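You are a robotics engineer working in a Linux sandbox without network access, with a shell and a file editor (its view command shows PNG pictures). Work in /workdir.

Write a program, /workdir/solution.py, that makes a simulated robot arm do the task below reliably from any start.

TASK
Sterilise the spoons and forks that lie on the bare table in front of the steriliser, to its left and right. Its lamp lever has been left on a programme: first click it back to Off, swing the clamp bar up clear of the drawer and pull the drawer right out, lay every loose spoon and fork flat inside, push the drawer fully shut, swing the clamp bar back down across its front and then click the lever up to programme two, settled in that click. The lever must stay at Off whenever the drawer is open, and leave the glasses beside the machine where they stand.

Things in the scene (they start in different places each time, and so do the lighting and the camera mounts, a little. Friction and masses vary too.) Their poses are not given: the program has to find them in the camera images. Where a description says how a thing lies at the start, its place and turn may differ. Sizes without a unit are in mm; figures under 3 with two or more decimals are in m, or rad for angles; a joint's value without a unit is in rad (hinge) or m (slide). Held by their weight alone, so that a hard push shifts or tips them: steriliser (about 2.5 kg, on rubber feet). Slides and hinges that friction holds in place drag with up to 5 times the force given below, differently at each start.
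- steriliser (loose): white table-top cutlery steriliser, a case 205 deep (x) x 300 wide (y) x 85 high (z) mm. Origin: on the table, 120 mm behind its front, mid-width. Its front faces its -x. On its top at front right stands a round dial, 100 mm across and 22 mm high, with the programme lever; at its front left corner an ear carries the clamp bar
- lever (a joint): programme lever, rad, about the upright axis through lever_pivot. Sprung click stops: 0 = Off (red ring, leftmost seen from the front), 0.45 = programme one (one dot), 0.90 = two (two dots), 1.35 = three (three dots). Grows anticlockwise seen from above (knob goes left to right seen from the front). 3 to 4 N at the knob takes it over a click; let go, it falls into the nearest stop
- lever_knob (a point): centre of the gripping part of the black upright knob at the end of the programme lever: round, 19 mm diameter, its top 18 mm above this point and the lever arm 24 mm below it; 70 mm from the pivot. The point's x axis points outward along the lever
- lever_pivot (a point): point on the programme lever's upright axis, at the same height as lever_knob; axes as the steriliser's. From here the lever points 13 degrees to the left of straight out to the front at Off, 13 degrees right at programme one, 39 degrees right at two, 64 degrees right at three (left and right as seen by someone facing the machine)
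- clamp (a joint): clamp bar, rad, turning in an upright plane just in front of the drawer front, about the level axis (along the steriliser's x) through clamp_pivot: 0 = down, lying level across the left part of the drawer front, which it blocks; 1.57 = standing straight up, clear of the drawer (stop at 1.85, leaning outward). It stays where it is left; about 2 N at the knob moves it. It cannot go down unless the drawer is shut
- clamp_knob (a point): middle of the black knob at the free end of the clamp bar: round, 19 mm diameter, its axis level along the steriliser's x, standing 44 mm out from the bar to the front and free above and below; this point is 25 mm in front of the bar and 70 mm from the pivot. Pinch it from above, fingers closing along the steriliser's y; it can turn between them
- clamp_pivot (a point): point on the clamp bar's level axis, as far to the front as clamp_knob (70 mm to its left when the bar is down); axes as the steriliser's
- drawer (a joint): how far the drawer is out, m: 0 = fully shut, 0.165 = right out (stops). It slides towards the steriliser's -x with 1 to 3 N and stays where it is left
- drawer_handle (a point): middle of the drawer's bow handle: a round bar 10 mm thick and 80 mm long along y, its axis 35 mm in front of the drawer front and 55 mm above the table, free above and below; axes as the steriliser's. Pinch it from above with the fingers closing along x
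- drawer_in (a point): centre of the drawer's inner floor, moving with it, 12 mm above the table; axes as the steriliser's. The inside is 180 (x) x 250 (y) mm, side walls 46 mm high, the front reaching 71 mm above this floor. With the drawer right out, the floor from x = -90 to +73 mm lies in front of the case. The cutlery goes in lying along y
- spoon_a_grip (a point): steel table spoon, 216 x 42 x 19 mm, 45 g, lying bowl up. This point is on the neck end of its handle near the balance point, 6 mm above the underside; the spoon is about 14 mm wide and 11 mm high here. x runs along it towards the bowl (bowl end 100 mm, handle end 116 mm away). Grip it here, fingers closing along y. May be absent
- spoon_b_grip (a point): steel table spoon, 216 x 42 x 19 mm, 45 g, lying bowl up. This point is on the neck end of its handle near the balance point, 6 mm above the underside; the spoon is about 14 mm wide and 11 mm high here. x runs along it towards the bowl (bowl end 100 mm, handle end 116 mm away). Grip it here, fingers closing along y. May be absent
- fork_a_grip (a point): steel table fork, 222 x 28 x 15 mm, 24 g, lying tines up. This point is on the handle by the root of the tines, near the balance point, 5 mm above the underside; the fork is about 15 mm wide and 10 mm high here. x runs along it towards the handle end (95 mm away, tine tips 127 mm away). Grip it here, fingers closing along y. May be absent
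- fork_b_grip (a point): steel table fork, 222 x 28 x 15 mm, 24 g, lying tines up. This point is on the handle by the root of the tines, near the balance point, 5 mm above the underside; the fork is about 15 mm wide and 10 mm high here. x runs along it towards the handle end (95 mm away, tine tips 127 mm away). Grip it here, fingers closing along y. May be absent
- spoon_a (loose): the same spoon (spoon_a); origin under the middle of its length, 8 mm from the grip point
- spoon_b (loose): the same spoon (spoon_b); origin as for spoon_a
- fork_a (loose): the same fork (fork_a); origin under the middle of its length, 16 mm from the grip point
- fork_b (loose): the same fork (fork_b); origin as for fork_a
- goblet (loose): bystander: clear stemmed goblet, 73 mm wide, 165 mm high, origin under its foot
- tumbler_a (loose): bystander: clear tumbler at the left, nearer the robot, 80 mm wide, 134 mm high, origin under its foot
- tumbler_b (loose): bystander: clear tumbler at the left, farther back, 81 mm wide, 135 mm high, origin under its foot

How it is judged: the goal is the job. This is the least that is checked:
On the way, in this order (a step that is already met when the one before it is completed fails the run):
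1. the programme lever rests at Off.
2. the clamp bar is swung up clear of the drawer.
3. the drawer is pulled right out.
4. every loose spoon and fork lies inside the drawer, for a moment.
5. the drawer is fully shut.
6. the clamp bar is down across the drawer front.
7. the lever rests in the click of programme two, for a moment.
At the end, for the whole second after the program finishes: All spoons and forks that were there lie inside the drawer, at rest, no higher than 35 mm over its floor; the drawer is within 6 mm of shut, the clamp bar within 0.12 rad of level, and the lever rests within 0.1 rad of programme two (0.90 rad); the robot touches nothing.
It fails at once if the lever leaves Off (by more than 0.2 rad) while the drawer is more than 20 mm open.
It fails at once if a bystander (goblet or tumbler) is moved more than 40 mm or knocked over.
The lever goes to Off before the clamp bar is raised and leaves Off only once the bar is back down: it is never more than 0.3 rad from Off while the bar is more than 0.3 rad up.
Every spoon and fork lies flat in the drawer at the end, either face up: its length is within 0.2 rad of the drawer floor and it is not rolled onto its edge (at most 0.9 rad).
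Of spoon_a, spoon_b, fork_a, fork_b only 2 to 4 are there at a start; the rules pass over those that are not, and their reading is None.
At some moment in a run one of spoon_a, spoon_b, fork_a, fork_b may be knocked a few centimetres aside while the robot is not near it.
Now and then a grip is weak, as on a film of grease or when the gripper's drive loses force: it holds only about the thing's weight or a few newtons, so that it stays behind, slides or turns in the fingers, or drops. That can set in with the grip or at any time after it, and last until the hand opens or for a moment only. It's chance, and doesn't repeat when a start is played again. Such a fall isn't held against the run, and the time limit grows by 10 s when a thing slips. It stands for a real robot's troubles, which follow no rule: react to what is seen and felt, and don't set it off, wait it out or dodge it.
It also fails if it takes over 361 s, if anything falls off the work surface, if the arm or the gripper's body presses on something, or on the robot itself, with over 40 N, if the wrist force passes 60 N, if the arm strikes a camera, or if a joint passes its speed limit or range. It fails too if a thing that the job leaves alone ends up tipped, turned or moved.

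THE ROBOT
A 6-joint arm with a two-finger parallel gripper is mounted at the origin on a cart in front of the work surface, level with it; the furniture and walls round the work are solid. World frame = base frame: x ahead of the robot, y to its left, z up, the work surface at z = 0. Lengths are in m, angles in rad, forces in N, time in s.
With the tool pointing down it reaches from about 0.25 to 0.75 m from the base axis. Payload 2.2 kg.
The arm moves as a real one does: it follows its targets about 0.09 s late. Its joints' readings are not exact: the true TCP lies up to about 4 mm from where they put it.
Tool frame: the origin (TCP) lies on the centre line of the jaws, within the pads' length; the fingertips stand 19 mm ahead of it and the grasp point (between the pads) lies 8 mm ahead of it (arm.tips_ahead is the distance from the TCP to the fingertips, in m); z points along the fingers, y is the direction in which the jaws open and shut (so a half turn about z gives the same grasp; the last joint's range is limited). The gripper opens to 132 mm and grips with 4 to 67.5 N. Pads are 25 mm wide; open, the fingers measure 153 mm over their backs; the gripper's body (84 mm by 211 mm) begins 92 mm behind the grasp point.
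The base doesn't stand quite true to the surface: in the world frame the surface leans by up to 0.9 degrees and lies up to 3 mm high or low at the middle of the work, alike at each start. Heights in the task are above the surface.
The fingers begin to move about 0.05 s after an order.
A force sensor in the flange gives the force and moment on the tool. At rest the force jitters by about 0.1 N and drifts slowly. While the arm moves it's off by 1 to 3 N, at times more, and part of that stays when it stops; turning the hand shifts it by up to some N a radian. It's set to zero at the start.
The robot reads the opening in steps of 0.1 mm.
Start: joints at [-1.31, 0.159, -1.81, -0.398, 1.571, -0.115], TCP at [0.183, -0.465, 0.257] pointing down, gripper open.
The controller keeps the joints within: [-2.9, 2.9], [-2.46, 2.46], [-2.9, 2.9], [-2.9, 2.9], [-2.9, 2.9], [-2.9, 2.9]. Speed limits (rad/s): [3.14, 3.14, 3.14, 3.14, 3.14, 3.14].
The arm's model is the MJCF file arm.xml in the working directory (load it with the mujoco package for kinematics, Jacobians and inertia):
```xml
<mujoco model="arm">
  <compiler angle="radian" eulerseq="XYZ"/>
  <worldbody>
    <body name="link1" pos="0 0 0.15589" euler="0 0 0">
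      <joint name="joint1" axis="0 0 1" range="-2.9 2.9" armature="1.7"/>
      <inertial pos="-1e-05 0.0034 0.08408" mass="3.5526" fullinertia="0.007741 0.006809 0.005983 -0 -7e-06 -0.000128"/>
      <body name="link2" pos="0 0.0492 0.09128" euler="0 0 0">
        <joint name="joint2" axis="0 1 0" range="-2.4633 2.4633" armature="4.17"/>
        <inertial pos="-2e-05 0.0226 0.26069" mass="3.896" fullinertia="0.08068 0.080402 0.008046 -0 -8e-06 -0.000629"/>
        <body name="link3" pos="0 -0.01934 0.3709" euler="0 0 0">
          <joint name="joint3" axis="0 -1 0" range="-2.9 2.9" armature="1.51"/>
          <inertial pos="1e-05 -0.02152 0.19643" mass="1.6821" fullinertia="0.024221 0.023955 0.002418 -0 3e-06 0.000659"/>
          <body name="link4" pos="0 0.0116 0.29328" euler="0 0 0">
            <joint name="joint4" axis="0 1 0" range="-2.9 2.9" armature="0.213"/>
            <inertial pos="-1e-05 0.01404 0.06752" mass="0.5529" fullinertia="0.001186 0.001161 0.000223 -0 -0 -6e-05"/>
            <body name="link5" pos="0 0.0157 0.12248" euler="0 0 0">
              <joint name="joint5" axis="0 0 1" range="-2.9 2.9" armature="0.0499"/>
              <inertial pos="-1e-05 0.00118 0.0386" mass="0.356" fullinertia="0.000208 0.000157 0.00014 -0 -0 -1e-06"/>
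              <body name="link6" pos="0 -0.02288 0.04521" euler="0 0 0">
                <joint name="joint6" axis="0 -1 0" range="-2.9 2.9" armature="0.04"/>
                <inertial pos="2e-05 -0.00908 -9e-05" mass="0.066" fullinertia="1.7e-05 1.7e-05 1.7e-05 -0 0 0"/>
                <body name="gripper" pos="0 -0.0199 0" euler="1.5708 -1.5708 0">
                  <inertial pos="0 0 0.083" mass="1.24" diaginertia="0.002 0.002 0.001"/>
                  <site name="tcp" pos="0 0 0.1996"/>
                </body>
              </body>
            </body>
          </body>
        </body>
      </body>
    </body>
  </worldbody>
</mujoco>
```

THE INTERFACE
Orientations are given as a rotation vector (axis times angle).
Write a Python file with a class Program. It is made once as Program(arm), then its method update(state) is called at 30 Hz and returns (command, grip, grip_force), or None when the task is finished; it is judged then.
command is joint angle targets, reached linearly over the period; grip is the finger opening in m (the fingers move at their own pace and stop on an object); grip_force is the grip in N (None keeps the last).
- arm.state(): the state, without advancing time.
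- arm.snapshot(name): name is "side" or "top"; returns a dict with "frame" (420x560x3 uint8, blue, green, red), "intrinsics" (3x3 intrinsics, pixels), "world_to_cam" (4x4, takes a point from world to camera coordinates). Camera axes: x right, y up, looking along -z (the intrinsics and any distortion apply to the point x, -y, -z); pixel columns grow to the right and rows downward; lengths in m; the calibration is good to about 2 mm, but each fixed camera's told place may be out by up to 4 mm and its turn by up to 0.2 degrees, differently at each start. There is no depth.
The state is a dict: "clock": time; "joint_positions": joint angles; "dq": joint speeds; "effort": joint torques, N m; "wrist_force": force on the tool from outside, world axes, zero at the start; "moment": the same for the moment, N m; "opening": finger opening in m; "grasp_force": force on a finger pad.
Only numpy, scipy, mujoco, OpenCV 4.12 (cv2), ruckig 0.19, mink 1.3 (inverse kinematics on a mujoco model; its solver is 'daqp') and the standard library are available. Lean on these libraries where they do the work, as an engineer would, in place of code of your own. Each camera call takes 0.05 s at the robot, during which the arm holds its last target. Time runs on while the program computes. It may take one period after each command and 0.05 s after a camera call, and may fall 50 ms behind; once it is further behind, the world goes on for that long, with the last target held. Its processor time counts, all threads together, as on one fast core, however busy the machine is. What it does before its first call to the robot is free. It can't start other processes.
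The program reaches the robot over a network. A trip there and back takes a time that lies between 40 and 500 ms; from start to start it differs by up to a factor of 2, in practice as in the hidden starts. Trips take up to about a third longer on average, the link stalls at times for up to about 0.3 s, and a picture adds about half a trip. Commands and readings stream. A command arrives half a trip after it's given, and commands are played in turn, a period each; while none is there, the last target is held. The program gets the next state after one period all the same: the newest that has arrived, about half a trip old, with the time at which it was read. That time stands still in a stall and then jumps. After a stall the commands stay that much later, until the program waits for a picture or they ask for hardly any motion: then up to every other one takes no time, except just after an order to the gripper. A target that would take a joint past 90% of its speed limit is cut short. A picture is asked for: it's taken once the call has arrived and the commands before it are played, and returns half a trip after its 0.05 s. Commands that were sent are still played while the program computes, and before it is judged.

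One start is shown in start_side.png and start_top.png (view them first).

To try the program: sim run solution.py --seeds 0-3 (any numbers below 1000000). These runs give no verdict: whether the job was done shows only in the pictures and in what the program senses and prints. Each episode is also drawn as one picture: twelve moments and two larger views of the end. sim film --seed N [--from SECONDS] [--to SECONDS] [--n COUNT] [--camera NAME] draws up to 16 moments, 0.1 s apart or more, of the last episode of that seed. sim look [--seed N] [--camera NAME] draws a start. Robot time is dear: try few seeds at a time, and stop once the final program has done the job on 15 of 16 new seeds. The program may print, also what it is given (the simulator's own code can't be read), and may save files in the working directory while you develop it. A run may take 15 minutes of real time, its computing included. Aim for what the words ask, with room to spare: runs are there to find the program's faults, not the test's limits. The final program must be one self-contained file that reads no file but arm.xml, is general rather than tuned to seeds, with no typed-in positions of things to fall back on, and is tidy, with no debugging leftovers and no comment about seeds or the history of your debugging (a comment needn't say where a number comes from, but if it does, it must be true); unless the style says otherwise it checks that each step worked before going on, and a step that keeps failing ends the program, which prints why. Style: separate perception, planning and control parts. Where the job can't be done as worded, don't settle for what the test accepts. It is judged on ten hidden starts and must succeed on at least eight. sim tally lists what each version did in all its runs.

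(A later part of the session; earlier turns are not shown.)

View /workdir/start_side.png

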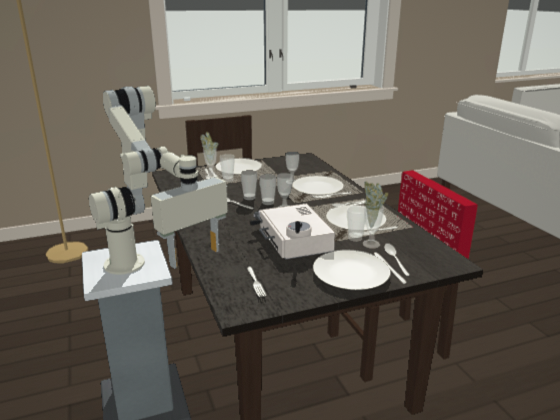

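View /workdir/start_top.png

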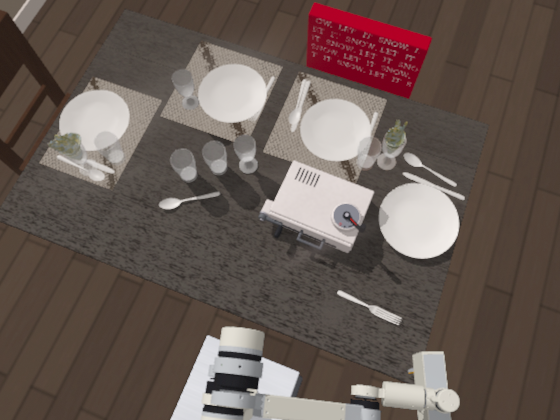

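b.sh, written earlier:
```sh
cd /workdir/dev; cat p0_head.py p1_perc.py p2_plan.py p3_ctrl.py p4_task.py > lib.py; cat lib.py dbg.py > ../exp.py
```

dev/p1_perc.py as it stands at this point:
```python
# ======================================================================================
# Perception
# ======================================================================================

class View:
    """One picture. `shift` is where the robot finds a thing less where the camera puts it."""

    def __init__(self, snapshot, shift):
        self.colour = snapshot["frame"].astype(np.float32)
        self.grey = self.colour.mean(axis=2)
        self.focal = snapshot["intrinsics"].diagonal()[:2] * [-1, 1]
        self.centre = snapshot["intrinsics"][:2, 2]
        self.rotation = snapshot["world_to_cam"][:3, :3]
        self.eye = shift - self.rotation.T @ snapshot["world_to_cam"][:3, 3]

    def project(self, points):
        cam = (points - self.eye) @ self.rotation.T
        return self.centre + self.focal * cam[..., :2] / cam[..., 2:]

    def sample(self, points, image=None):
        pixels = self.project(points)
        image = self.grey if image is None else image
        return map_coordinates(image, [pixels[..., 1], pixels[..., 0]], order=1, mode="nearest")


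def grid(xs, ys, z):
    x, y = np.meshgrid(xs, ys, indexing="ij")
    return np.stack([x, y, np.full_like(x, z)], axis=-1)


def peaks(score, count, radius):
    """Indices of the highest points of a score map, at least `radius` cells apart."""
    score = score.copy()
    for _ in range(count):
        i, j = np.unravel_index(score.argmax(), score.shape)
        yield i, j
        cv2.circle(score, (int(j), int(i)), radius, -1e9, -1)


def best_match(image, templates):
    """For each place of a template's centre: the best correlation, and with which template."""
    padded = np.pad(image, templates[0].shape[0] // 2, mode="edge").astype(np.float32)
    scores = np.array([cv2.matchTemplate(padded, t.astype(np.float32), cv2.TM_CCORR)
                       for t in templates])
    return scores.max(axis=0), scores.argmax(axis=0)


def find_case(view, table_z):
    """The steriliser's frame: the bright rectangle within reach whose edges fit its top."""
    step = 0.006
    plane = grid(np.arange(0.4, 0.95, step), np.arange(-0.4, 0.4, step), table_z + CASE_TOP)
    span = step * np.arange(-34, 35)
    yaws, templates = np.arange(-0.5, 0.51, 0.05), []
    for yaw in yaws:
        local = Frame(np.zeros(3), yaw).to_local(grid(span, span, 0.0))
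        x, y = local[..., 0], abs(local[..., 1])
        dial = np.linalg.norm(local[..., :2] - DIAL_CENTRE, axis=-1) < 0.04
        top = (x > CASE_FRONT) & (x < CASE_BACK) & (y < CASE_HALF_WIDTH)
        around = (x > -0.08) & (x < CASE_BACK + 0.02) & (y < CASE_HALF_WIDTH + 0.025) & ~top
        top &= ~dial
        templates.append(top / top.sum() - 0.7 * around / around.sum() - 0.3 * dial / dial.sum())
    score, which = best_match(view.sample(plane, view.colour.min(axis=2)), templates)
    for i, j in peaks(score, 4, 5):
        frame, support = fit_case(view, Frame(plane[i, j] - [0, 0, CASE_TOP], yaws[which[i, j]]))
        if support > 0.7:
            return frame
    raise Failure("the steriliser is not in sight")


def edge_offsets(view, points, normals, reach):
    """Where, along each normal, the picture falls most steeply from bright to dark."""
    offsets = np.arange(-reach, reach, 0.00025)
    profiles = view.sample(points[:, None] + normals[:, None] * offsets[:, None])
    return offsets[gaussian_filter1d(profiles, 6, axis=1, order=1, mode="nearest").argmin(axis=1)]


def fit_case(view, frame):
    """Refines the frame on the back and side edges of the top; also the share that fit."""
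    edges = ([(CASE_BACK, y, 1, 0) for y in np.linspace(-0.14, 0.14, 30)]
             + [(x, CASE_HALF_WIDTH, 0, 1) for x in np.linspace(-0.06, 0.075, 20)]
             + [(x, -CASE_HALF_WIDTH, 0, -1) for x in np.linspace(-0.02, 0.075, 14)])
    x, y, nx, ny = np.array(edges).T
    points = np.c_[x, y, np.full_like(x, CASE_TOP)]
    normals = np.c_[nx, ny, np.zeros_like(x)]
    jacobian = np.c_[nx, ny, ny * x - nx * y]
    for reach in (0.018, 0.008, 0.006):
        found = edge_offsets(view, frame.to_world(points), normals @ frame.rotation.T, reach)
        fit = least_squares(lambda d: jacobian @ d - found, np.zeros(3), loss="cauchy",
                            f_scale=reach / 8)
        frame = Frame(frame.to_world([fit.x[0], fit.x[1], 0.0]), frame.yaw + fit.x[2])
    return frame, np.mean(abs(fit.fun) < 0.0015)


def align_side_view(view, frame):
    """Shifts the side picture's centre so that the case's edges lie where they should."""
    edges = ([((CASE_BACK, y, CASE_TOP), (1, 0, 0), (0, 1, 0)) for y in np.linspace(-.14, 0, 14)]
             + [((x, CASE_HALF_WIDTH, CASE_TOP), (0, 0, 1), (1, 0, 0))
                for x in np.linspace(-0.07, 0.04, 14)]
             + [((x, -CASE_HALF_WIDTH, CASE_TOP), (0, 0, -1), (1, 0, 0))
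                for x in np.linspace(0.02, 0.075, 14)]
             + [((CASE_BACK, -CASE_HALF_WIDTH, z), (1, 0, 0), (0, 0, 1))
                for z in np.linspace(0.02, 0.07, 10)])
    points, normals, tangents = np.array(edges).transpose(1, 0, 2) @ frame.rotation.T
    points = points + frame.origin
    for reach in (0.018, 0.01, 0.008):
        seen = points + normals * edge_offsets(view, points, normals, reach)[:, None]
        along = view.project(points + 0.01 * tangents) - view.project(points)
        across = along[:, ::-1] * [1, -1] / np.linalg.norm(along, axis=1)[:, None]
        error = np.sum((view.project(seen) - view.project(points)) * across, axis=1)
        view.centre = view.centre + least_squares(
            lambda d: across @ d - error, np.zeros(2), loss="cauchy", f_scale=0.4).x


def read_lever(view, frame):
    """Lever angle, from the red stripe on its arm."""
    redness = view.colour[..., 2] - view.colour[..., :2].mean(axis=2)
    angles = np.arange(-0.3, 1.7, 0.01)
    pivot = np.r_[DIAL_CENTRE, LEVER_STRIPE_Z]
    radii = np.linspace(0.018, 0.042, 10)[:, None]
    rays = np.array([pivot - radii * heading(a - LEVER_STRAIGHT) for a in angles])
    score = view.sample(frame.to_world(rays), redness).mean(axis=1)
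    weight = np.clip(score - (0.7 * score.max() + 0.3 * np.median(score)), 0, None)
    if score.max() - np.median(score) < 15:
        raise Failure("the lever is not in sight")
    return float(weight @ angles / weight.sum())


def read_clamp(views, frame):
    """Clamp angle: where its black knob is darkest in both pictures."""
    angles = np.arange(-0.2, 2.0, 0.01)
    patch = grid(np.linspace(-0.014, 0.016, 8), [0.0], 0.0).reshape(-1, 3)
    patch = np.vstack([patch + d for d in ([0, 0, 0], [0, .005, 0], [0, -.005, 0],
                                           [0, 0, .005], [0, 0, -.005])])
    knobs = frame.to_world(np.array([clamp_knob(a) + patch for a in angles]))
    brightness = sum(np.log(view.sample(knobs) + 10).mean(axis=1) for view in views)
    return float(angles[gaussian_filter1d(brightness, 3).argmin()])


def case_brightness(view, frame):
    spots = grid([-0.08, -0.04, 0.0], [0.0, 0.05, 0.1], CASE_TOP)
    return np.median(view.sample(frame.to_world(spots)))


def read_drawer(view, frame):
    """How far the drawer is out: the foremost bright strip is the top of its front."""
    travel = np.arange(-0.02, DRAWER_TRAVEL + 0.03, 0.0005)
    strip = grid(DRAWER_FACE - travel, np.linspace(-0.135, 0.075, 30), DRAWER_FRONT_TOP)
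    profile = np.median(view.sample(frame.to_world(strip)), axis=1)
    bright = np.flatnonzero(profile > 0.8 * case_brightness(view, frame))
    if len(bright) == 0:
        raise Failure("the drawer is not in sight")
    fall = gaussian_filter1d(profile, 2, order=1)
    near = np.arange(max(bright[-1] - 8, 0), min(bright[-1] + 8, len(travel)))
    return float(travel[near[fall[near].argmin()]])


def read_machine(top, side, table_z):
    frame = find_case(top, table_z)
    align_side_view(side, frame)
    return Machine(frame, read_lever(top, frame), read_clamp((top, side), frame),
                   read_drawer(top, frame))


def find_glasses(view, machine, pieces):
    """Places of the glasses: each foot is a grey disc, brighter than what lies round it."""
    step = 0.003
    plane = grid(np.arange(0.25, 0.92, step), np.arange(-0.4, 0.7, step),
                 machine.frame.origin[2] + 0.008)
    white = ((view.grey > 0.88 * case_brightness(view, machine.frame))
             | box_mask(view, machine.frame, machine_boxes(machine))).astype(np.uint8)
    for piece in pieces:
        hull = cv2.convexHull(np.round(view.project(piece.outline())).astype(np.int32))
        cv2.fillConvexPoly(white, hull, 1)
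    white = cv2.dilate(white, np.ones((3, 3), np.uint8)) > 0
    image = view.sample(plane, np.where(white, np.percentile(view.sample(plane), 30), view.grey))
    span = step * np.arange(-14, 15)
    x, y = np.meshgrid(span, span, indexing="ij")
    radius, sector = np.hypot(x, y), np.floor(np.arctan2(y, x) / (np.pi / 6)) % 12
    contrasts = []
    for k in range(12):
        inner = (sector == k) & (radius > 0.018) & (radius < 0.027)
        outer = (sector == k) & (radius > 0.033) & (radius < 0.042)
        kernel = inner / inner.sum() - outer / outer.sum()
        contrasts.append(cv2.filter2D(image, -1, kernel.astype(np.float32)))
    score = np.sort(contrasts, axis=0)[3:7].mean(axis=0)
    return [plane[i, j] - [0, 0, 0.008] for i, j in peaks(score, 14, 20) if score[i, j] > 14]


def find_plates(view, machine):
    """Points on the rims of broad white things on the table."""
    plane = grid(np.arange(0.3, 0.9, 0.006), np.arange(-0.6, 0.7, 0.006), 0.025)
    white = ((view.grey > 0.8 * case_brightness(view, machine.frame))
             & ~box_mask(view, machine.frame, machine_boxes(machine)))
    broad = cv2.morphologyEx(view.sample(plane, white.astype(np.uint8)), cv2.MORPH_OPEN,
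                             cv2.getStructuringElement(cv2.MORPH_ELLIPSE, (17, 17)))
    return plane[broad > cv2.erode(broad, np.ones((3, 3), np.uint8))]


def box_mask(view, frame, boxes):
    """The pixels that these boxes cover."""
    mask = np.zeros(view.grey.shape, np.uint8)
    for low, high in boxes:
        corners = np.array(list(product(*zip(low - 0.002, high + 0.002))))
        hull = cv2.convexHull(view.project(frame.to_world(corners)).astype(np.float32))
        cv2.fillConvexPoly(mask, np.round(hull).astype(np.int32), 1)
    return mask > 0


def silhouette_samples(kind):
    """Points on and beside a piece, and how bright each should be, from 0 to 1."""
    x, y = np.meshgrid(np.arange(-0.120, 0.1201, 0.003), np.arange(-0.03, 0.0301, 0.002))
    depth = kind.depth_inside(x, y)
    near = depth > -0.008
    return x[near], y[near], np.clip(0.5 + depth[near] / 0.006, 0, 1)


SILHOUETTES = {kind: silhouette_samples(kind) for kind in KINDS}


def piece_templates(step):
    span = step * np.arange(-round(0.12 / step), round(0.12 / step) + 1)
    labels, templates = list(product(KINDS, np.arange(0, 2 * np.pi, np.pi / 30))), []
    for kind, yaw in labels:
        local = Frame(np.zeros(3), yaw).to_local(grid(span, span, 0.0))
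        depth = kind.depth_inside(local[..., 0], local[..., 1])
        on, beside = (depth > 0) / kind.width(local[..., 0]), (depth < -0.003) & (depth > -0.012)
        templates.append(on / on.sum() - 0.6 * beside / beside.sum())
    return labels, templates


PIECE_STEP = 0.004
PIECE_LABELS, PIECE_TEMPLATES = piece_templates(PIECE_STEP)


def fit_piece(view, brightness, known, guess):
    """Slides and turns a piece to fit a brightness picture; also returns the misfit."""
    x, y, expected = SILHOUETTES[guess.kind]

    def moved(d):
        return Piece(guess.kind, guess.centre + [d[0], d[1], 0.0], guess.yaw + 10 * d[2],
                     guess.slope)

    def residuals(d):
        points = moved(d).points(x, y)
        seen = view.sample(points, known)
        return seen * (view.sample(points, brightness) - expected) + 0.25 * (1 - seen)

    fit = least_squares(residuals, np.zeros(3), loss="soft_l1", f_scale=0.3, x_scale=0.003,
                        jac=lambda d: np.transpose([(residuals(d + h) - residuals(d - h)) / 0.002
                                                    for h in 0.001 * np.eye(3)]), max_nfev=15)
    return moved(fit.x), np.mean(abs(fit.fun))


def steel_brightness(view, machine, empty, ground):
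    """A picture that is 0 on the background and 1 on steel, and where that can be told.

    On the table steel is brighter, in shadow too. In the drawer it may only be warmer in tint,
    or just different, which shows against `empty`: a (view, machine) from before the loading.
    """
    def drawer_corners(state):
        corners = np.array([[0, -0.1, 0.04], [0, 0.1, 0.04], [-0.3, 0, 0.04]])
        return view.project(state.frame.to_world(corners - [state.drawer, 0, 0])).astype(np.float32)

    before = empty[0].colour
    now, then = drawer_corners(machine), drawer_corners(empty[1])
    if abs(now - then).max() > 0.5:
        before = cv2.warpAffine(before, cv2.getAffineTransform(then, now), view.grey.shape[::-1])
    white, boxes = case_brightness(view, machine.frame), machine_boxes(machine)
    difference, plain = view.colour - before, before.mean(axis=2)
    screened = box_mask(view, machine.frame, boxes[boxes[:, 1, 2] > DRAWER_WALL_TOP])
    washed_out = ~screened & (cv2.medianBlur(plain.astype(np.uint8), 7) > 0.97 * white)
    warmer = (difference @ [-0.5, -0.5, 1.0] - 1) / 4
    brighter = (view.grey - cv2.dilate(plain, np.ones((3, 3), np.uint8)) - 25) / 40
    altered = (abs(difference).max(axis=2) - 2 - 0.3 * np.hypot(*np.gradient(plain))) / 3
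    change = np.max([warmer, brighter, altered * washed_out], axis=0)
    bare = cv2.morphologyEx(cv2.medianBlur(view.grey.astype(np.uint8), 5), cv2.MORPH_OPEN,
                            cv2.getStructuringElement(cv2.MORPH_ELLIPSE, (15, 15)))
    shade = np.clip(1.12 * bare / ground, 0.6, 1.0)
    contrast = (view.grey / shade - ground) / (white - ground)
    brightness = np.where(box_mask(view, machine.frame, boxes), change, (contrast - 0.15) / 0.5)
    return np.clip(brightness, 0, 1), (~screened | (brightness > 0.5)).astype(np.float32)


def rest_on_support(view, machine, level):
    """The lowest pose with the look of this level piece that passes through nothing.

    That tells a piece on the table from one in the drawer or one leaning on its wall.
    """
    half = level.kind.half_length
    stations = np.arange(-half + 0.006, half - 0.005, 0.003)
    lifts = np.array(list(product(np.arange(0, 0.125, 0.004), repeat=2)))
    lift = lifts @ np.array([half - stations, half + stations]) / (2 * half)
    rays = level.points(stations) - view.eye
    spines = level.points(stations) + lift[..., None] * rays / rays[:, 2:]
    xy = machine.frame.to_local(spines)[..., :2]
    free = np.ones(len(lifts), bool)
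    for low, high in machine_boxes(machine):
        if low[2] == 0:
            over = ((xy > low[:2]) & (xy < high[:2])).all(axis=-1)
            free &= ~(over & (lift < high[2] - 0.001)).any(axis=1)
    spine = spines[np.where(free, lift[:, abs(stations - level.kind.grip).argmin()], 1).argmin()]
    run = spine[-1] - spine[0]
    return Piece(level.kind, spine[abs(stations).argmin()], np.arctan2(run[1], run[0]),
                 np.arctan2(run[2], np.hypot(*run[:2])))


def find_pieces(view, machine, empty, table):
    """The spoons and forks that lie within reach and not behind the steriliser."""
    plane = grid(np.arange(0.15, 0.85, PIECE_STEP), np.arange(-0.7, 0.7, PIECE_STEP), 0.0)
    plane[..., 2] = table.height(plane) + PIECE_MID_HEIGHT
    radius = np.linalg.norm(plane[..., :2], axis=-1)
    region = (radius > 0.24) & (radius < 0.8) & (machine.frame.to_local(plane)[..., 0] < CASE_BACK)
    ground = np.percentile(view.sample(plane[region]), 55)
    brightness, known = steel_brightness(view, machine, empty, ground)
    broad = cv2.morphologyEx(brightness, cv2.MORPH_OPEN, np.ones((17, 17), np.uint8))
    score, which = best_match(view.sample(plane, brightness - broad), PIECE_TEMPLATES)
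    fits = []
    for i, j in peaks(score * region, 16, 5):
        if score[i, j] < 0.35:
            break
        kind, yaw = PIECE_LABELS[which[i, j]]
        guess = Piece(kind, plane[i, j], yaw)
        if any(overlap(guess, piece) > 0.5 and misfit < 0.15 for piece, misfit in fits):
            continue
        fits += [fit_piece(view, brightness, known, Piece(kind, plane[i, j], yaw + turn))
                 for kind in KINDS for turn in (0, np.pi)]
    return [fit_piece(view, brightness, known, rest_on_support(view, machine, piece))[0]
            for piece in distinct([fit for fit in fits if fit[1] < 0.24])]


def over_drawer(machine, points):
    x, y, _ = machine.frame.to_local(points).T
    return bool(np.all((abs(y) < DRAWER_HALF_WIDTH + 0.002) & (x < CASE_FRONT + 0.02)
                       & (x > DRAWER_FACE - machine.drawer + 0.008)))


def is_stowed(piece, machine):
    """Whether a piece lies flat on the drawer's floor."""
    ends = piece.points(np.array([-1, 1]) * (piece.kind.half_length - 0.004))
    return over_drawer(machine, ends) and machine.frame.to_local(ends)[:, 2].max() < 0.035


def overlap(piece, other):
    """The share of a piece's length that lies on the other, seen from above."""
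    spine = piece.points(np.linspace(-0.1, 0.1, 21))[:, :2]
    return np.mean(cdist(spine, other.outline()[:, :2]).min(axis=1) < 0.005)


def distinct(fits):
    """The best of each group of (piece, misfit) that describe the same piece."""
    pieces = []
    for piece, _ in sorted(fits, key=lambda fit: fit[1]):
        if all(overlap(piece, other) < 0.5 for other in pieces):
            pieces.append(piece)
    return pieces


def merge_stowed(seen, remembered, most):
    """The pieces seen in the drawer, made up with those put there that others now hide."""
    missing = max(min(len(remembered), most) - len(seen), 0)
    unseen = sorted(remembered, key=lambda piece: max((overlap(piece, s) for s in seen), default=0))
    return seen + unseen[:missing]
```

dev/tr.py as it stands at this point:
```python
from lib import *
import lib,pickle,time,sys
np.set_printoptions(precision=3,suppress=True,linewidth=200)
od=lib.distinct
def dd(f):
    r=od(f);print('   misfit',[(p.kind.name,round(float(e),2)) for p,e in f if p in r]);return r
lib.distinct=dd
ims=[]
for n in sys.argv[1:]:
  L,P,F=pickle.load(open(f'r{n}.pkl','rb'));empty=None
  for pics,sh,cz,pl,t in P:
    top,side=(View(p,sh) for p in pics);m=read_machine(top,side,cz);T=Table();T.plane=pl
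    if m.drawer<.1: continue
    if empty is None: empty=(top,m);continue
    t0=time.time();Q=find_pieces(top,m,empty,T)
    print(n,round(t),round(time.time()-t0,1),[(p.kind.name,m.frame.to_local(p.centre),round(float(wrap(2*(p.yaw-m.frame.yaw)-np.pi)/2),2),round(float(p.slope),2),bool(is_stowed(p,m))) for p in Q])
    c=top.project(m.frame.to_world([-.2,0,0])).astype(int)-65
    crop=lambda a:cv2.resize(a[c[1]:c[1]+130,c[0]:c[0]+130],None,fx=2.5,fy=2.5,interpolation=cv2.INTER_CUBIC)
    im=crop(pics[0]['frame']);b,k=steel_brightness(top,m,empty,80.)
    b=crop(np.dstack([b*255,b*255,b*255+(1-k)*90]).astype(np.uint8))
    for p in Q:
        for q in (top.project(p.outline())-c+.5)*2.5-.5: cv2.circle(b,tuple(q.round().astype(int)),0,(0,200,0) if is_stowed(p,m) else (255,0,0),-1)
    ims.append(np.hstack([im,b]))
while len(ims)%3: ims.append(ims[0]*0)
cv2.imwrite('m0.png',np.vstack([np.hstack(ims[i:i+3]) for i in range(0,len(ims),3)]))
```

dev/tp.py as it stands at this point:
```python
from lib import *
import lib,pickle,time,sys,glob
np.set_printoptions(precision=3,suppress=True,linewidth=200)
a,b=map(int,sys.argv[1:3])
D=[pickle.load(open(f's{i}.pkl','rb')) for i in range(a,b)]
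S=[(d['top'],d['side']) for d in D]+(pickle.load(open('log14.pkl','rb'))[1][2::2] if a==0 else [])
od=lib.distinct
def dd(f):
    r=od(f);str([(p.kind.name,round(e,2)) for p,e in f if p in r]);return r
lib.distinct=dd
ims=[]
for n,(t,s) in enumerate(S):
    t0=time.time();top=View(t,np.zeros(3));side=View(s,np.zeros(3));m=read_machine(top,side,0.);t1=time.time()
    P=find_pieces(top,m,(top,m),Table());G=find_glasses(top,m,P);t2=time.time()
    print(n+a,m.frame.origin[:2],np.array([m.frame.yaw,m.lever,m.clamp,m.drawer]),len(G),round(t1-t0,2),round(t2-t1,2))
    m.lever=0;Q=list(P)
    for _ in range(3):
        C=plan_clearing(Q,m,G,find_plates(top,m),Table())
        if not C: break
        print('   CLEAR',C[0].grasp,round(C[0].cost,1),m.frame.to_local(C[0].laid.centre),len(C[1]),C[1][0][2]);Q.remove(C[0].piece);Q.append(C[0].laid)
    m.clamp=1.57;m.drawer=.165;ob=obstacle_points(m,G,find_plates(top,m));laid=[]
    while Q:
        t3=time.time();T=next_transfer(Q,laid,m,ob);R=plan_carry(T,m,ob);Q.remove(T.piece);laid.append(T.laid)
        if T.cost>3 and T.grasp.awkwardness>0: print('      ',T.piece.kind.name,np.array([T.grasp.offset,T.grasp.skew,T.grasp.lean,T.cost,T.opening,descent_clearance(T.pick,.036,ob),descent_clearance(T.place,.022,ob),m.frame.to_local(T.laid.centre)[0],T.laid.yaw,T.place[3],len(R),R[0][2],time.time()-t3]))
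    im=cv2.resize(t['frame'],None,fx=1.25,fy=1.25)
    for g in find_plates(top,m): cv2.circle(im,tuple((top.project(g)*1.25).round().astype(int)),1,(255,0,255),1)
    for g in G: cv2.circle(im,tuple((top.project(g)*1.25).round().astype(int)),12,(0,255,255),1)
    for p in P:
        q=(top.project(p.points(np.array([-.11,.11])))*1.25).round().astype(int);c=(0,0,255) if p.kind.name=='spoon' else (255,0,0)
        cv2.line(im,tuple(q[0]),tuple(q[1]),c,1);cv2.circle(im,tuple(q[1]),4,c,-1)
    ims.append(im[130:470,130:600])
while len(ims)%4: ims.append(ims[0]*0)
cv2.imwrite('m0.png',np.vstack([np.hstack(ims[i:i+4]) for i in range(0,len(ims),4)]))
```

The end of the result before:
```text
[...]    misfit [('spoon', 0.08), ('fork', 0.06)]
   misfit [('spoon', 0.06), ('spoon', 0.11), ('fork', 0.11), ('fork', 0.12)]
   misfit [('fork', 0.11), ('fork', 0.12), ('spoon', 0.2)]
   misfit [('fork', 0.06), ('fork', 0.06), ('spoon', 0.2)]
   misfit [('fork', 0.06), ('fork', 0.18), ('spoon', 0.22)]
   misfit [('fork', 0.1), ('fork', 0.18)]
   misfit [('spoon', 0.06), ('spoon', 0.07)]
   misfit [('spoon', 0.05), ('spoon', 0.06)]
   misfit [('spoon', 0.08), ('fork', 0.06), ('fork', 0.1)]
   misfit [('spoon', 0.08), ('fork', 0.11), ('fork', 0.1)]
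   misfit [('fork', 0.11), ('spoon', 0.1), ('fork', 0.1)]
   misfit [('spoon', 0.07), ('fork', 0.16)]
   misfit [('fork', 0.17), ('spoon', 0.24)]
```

```bash
cd /workdir/dev; cat > inj.py <<'E'


_Q=Program
class Program(_Q):
    drops=[.15,.09]
    def lay(s,t,route):
        from_table=t.piece.slope==0 and s.machine.drawer>.1 and abs(s.machine.frame.to_local(t.pick[:3])[1])>.2
        y=s.drops.pop(0) if s.drops and from_table else None
        g=super().lay(t,route);n=0
        while True:
            try: c=next(g)
            except StopIteration as e: return e.value
            if y and abs(s.machine.frame.to_local(s.robot.target[:3])[1])<y:
                n+=1
                if n<6: c=(c[0],.03,c[2])
            yield c
E
cat lib.py dbg.py inj.py > ../expi.py; cd ..; sim run expi.py --seeds 10; sim run expi.py --seeds 4; cd dev; python tr.py 5 6 | grep misfit
```

View /workdir/dev/m0.png

```text
seed 10: ran (216.31 s, 6.59 s of it while the program computed)
  peaks (forces smoothed over 0.04 s; joint_speed as a share of its limit): {'wrist_N': 24.71, 'joint_speed': 0.58}
  printed:
    t=0.3 [0.703 0.041 0.   ] [-0.0822  0.8959 -0.03   -0.0005] [0. 0.]
    t=8.6 [ 0.7043  0.0414 -0.0029] [-0.0827  0.8994 -0.03    0.    ] [0. 0.]
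    t=15.5 [ 0.7041  0.0408 -0.0029] [-0.0829  0.901  -0.03    0.    ] [-0.0001 -0.0007]
    t=23.1 [ 0.7032  0.0409 -0.0029] [-0.0832  0.9013 -0.04    0.    ] [-0.0011 -0.0005]
    t=32.9 [ 0.7032  0.0409 -0.0029] [-0.0831 -0.0334 -0.04    0.    ] [-0.0011 -0.0005]
    t=52.1 [ 0.7033  0.041  -0.0029] [-0.0832 -0.0341  1.68    0.    ] [-0.0011 -0.0005]
    t=67.2 [ 0.7032  0.041  -0.0029] [-0.0835 -0.0333  1.68    0.1625] [-0.0011 -0.0005]
      laid 0 [] loose [('spoon', array([-0.1752, -0.3999,  0.007 ]), 0.0), ('fork', array([-0.2455, -0.2673,  0.007 ]), 0.0), ('spoon', array([-0.2577,  0.2634,  0.007 ]), 0.0)]
    spoon Grasp(offset=0, turn=0.0, lean=0.0, skew=-0.4) 3.1 0.052 [-0.1605  0.      0.019 ] 4 0.195 False
     contact -0.001974925564453882 -0.002857836536794737
     held 0.00642 [-0.0002 -0.0002 -0.0001  0.0002  0.0004]
    The spoon slipped out of the fingers.
    t=82.3 [ 0.7032  0.0409 -0.0029] [-0.0835 -0.0356  1.69    0.1625] [-0.0011 -0.0005]
      laid 0 [] loose [('spoon', array([-0.175 , -0.3999,  0.0063]), 0.0), ('spoon', array([-0.2607,  0.2213,  0.0077]), 0.0), ('fork', array([-0.2456, -0.2672,  0.0067]), 0.0)]
    spoon Grasp(offset=0, turn=0.0, lean=0.0, skew=0.0) 0.3 0.036 [-0.1605 -0.      0.019 ] 4 0.085 False
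     contact 6.233780979852596e-05 -0.003524264177348649
     held 0.006741 [0.     0.     0.0001 0.0006 0.0001]
    The spoon slipped out of the fingers.
    t=98.2 [ 0.7032  0.041  -0.0029] [-0.0834 -0.0341  1.69    0.1625] [-0.0011 -0.0005]
      laid 0 [] loose [('spoon', array([-0.2608,  0.2212,  0.008 ]), 0.0), ('fork', array([-0.2461, -0.2671,  0.0098]), 0.0), ('spoon', array([-0.2339, -0.0641,  0.0508]), -0.27)]
    spoon Grasp(offset=0.012, turn=0.0, lean=0.2, skew=0.0) 3.0 0.036 [-0.1605 -0.      0.019 ] 2 0.085 False
     contact None 0.0413253703726188
     held 0.014338 [-0.0001  0.0001 -0.0001  0.0001  0.0001]
     floor 0.011798671268458637 0.01162553009814353 0.014338 [ 0.0004 -0.     -0.0042  0.     -0.    ]
    t=122.8 [ 0.7032  0.041  -0.0029] [-0.0831 -0.0347  1.69    0.162 ] [-0.0011 -0.0005]
      laid 1 [('spoon', array([-0.1579, -0.0031,  0.0201]), -0.03)] loose [('spoon', array([-0.2607,  0.2213,  0.008 ]), 0.0), ('fork', array([-0.2462, -0.2671,  0.0099]), 0.0)]
    spoon Grasp(offset=0, turn=0.0, lean=0.0, skew=0.0) 0.5 0.036 [-0.24   0.     0.019] 2 0.15 False
     contact -0.0018389534256401628 -0.001894926957786332
     held 0.006527 [-0.0003 -0.0002 -0.0001 -0.0001  0.0006]
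     floor 0.011048417657389748 0.009142163463205264 0.006527 [ 0.0011 -0.0002 -0.0041 -0.0007  0.0006]
    t=146.0 [ 0.7032  0.041  -0.0029] [-0.0834 -0.0341  1.68    0.162 ] [-0.0011 -0.0005]
      laid 2 [('spoon', array([-0.2383,  0.0066,  0.0207]), -0.0), ('spoon', array([-0.158 , -0.0031,  0.0201]), -0.03)] loose [('fork', array([-0.2461, -0.2671,  0.0098]), 0.0)]
    fork Grasp(offset=0.012, turn=0.0, lean=0.0, skew=0.0) 1.3 0.036 [-0.2   -0.     0.019] 3 0.11 False
     contact 3.60012656685782e-05 -3.335172549021395e-05
     held 0.010807 [-0.0002  0.0003 -0.0001  0.0003 -0.0002]
     floor 0.010356731304883987 0.009142163463205264 0.010272 [ 0.0011 -0.     -0.0042 -0.0002 -0.0004]
    t=170.3 [ 0.7044  0.042  -0.0029] [-0.0848 -0.0288  1.68    0.162 ] [-0.0011 -0.0005]
      laid 3 [('spoon', array([-0.2384,  0.0066,  0.0207]), -0.01), ('spoon', array([-0.1573, -0.0032,  0.0201]), -0.03), ('fork', array([-0.201 ,  0.0044,  0.0204]), -0.09)] loose []
    t=186.1 [ 0.705   0.0418 -0.0029] [-0.0863 -0.0298  1.67   -0.0005] [-0.0011 -0.0005]
    t=204.9 [ 0.705   0.0418 -0.0029] [-0.086  -0.0312 -0.04   -0.0005] [-0.0011 -0.0005]
    t=214.4 [ 0.705   0.0418 -0.0029] [-0.0862  0.9137 -0.04   -0.0005] [-0.0011 -0.0005]
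    Done: the cutlery is loaded and programme two is selected.
    saved 5
seed 10 drawn, picture: /workdir/pics/film_46_10.png
1 run
seed 4: ran (191.94 s, 6.89 s of it while the program computed)
  peaks (forces smoothed over 0.04 s; joint_speed as a share of its limit): {'wrist_N': 25.62, 'joint_speed': 0.56}
  printed:
    t=0.3 [0.7014 0.0796 0.    ] [-0.0577  0.4277 -0.03   -0.001 ] [0. 0.]
    t=8.5 [ 0.7026  0.0801 -0.003 ] [-0.0581  0.4349 -0.03   -0.001 ] [0. 0.]
    t=15.3 [ 0.7049  0.0831 -0.003 ] [-0.0585  0.4371 -0.03   -0.001 ] [0.0022 0.003 ]
    t=23.0 [ 0.7052  0.0829 -0.003 ] [-0.0583  0.4354 -0.03   -0.001 ] [0.0025 0.0028]
    t=32.2 [ 0.7036  0.0836 -0.003 ] [-0.0634 -0.0367 -0.03   -0.001 ] [0.0025 0.0028]
    t=51.7 [ 0.7041  0.0836 -0.003 ] [-0.0657 -0.037   1.66   -0.0005] [0.0025 0.0028]
    t=67.5 [ 0.7033  0.0837 -0.003 ] [-0.0663 -0.038   1.65    0.1635] [0.0025 0.0028]
      laid 0 [] loose [('fork', array([-0.2421, -0.4164,  0.007 ]), 0.0), ('spoon', array([-0.111 , -0.2788,  0.007 ]), 0.0), ('fork', array([-0.2795,  0.3678,  0.007 ]), 0.0)]
    fork Grasp(offset=0, turn=0.0, lean=0.0, skew=0.0) 0.3 0.036 [-0.1615 -0.      0.019 ] 2 0.085 False
     contact 0.0004121960600642731 -0.002983264208603633
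     held 0.0072759999999999995 [ 0.0001 -0.0001  0.0001  0.0001 -0.0003]
    The fork slipped out of the fingers.
    t=82.3 [ 0.7033  0.0837 -0.003 ] [-0.0663 -0.0383  1.65    0.1635] [0.0025 0.0028]
      laid 0 [] loose [('fork', array([-0.2792,  0.3684,  0.0054]), 0.0), ('spoon', array([-0.1113, -0.2788,  0.0092]), 0.0), ('fork', array([-0.1922, -0.2383,  0.0091]), 0.0)]
    fork Grasp(offset=0, turn=0.0, lean=0.0, skew=0.0) 0.3 0.036 [-0.1615 -0.      0.019 ] 3 0.15 False
     contact -0.002406081250788474 -0.004581175615653012
     held 0.006848 [ 0.      0.0001  0.0001  0.0002 -0.0002]
    The fork slipped out of the fingers.
    t=99.1 [ 0.7033  0.0837 -0.003 ] [-0.0663 -0.0382  1.65    0.1635] [0.0025 0.0028]
      laid 1 [] loose [('spoon', array([-0.1112, -0.2788,  0.0088]), 0.0), ('fork', array([-0.1922, -0.2383,  0.0092]), 0.0)]
    spoon Grasp(offset=0, turn=0.0, lean=0.0, skew=0.0) 0.4 0.036 [-0.2015 -0.      0.019 ] 4 0.085 False
     contact -0.0007409865400292946 -0.0011991080587919261
     held 0.007062 [-0.0002  0.0001 -0.0001  0.     -0.0001]
     floor 0.01193145330111283 0.009016735791396367 0.006741 [ 0.0009  0.     -0.0042 -0.     -0.0004]
    t=121.3 [ 0.7033  0.0837 -0.003 ] [-0.0664 -0.038   1.65    0.1635] [0.0025 0.0028]
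      laid 2 [] loose [('fork', array([-0.1968, -0.2383,  0.0094]), 0.0)]
    fork Grasp(offset=0, turn=0.0, lean=0.0, skew=0.0) 0.5 0.036 [-0.2415 -0.      0.019 ] 2 0.085 False
     contact -0.00038104637368709116 -0.0005667034089125765
     held 0.0072759999999999995 [-0.0002 -0.0001 -0.0001 -0.0003  0.0001]
     floor 0.011479895722162858 0.009016735791396367 0.0072759999999999995 [ 0.0018  0.0001 -0.0056  0.0008 -0.0006]
    t=144.0 [ 0.7033  0.0837 -0.003 ] [-0.067  -0.0402  1.65    0.162 ] [0.0025 0.0028]
      laid 3 [] loose []
    t=160.4 [ 0.7033  0.0837 -0.003 ] [-0.067  -0.0433  1.65    0.    ] [0.0025 0.0028]
    t=180.6 [ 0.7033  0.0837 -0.003 ] [-0.0671 -0.0397 -0.03    0.    ] [0.0025 0.0028]
    t=190.2 [ 0.7033  0.0837 -0.003 ] [-0.0669  0.9036 -0.03    0.    ] [0.0025 0.0028]
    Done: the cutlery is loaded and programme two is selected.
    saved 6
seed 4 drawn, picture: /workdir/pics/film_47_4.png
1 run
   misfit [('fork', 0.07), ('spoon', 0.06), ('spoon', 0.06)]
   misfit [('fork', 0.07), ('spoon', 0.06), ('spoon', 0.11)]
   misfit [('spoon', 0.1), ('fork', 0.07), ('spoon', 0.06)]
   misfit [('spoon', 0.1), ('spoon', 0.08), ('fork', 0.07)]
   misfit [('spoon', 0.12), ('spoon', 0.11), ('fork', 0.12)]
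   misfit [('spoon', 0.07), ('fork', 0.07), ('fork', 0.09)]
   misfit [('spoon', 0.07), ('fork', 0.09)]
   misfit [('fork', 0.06)]
   misfit []
```

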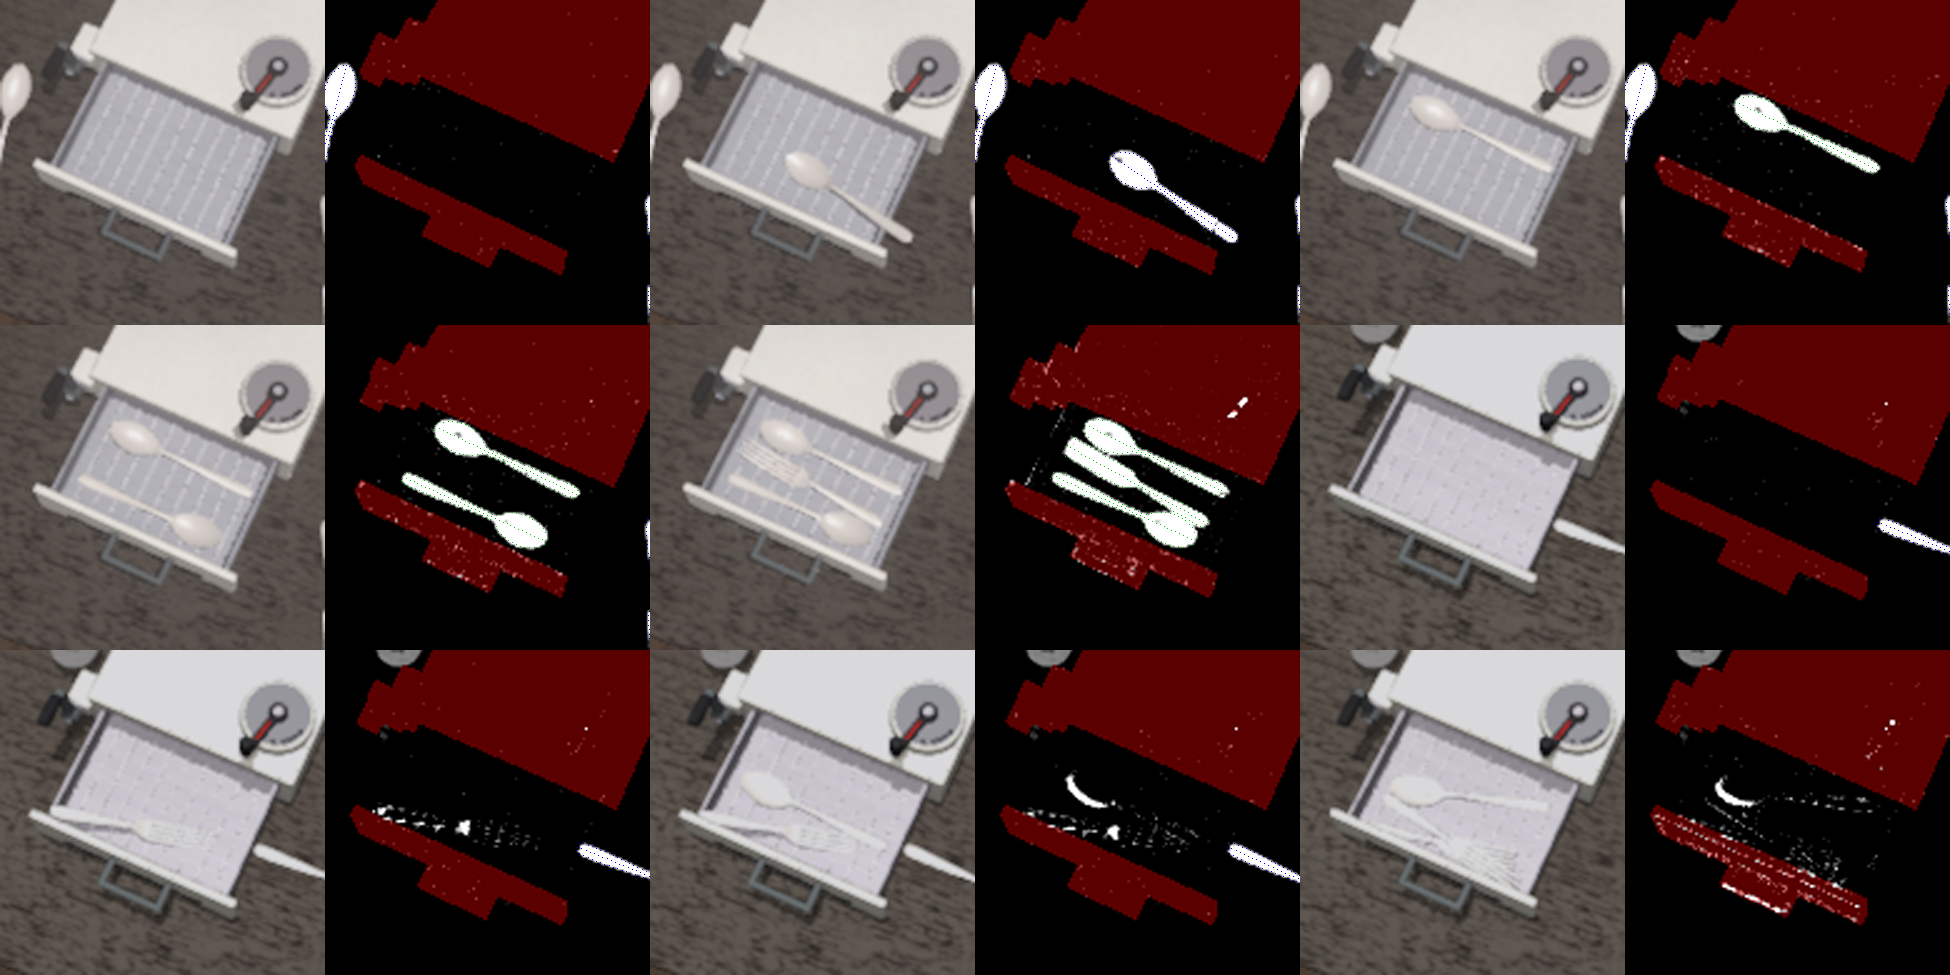

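```bash
cd /workdir/dev; python - <<'E'
s=open('p1_perc.py').read()
a=s.index("    warmer = (difference");b=s.index("    bare = cv2")
s=s[:a]+'''    tint = np.linalg.norm(difference - difference.mean(axis=2, keepdims=True), axis=2)
    level = np.where(washed_out[..., None], abs(difference), difference).max(axis=2)
    texture = cv2.morphologyEx(plain, cv2.MORPH_GRADIENT, np.ones((3, 3), np.uint8))
    change = np.maximum((tint - 1.2 - 0.02 * texture) / 3, (level - 2 - 0.3 * texture) / 5)
'''+s[b:]
s=s.replace("abs(now - then).max() > 0.5","abs(now - then).max() > 0.3").replace('''In the drawer it may only be warmer in tint,
    or just different, which shows''','''In the drawer it may differ only in tint,
    which shows''')
open('p1_perc.py','w').write(s)
s=open('tr.py').read().replace("fx=2.5,fy=2.5","fx=1.9,fy=1.9").replace("*2.5-.5","*1.9-.5").replace("%3","%4").replace("i+3","i+4").replace("len(ims),3","len(ims),4");open('tr.py','w').write(s)
E
sh b.sh; python tr.py 0 1 2 3 4 5 6| grep -v misfit | tail -9 | sed 's/array//g'
```

View /workdir/dev/m0.png

```text
5 82 2.7 [('spoon', ([-0.175, -0.4  ,  0.006]), -1.02, 0.0, False), ('spoon', ([-0.261,  0.221,  0.008]), -1.34, 0.0, False), ('fork', ([-0.246, -0.267,  0.007]), -1.1, 0.0, False)]
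5 98 3.2 [('spoon', ([-0.261,  0.221,  0.008]), -1.34, 0.0, False), ('fork', ([-0.246, -0.267,  0.01 ]), -1.1, 0.0, False), ('spoon', ([-0.234, -0.064,  0.051]), -0.23, -0.27, False)]
5 123 3.5 [('spoon', ([-0.261,  0.221,  0.008]), -1.34, 0.0, False), ('fork', ([-0.246, -0.267,  0.01 ]), -1.1, 0.0, False), ('spoon', ([-0.158, -0.003,  0.02 ]), -0.03, 0.0, True)]
5 146 2.6 [('fork', ([-0.246, -0.267,  0.01 ]), -1.1, 0.0, False), ('spoon', ([-0.238,  0.007,  0.021]), -0.0, 0.0, True), ('spoon', ([-0.158, -0.003,  0.02 ]), -0.03, 0.0, True)]
5 170 2.3 [('spoon', ([-0.157, -0.004,  0.02 ]), -0.04, 0.0, True), ('spoon', ([-0.238,  0.007,  0.021]), -0.01, 0.0, True), ('fork', ([-0.201,  0.005,  0.02 ]), -0.09, 0.0, True)]
6 82 3.1 [('fork', ([-0.279,  0.368,  0.005]), -1.34, 0.0, False), ('spoon', ([-0.111, -0.279,  0.009]), -0.69, 0.0, False), ('fork', ([-0.192, -0.237,  0.009]), 0.03, 0.0, False)]
6 99 3.7 [('spoon', ([-0.111, -0.279,  0.009]), -0.69, 0.0, False), ('fork', ([-0.192, -0.237,  0.009]), 0.03, 0.0, False), ('fork', ([-0.243,  0.028,  0.04 ]), 0.27, -0.19, False), ('fork', ([-0.222, -0.083,  0.055]), 0.14, -0.27, False)]
6 121 4.1 [('fork', ([-0.197, -0.238,  0.009]), -0.02, 0.0, False), ('spoon', ([-0.203,  0.001,  0.02 ]), -0.04, 0.0, True), ('fork', ([-0.248,  0.029,  0.035]), 0.26, -0.13, False)]
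6 144 6.1 [('spoon', ([-0.181,  0.002,  0.02 ]), 0.29, 0.0, True), ('fork', ([-0.266,  0.021,  0.065]), 0.29, -0.41, False), ('fork', ([-0.246,  0.005,  0.021]), -0.17, 0.0, True)]
```

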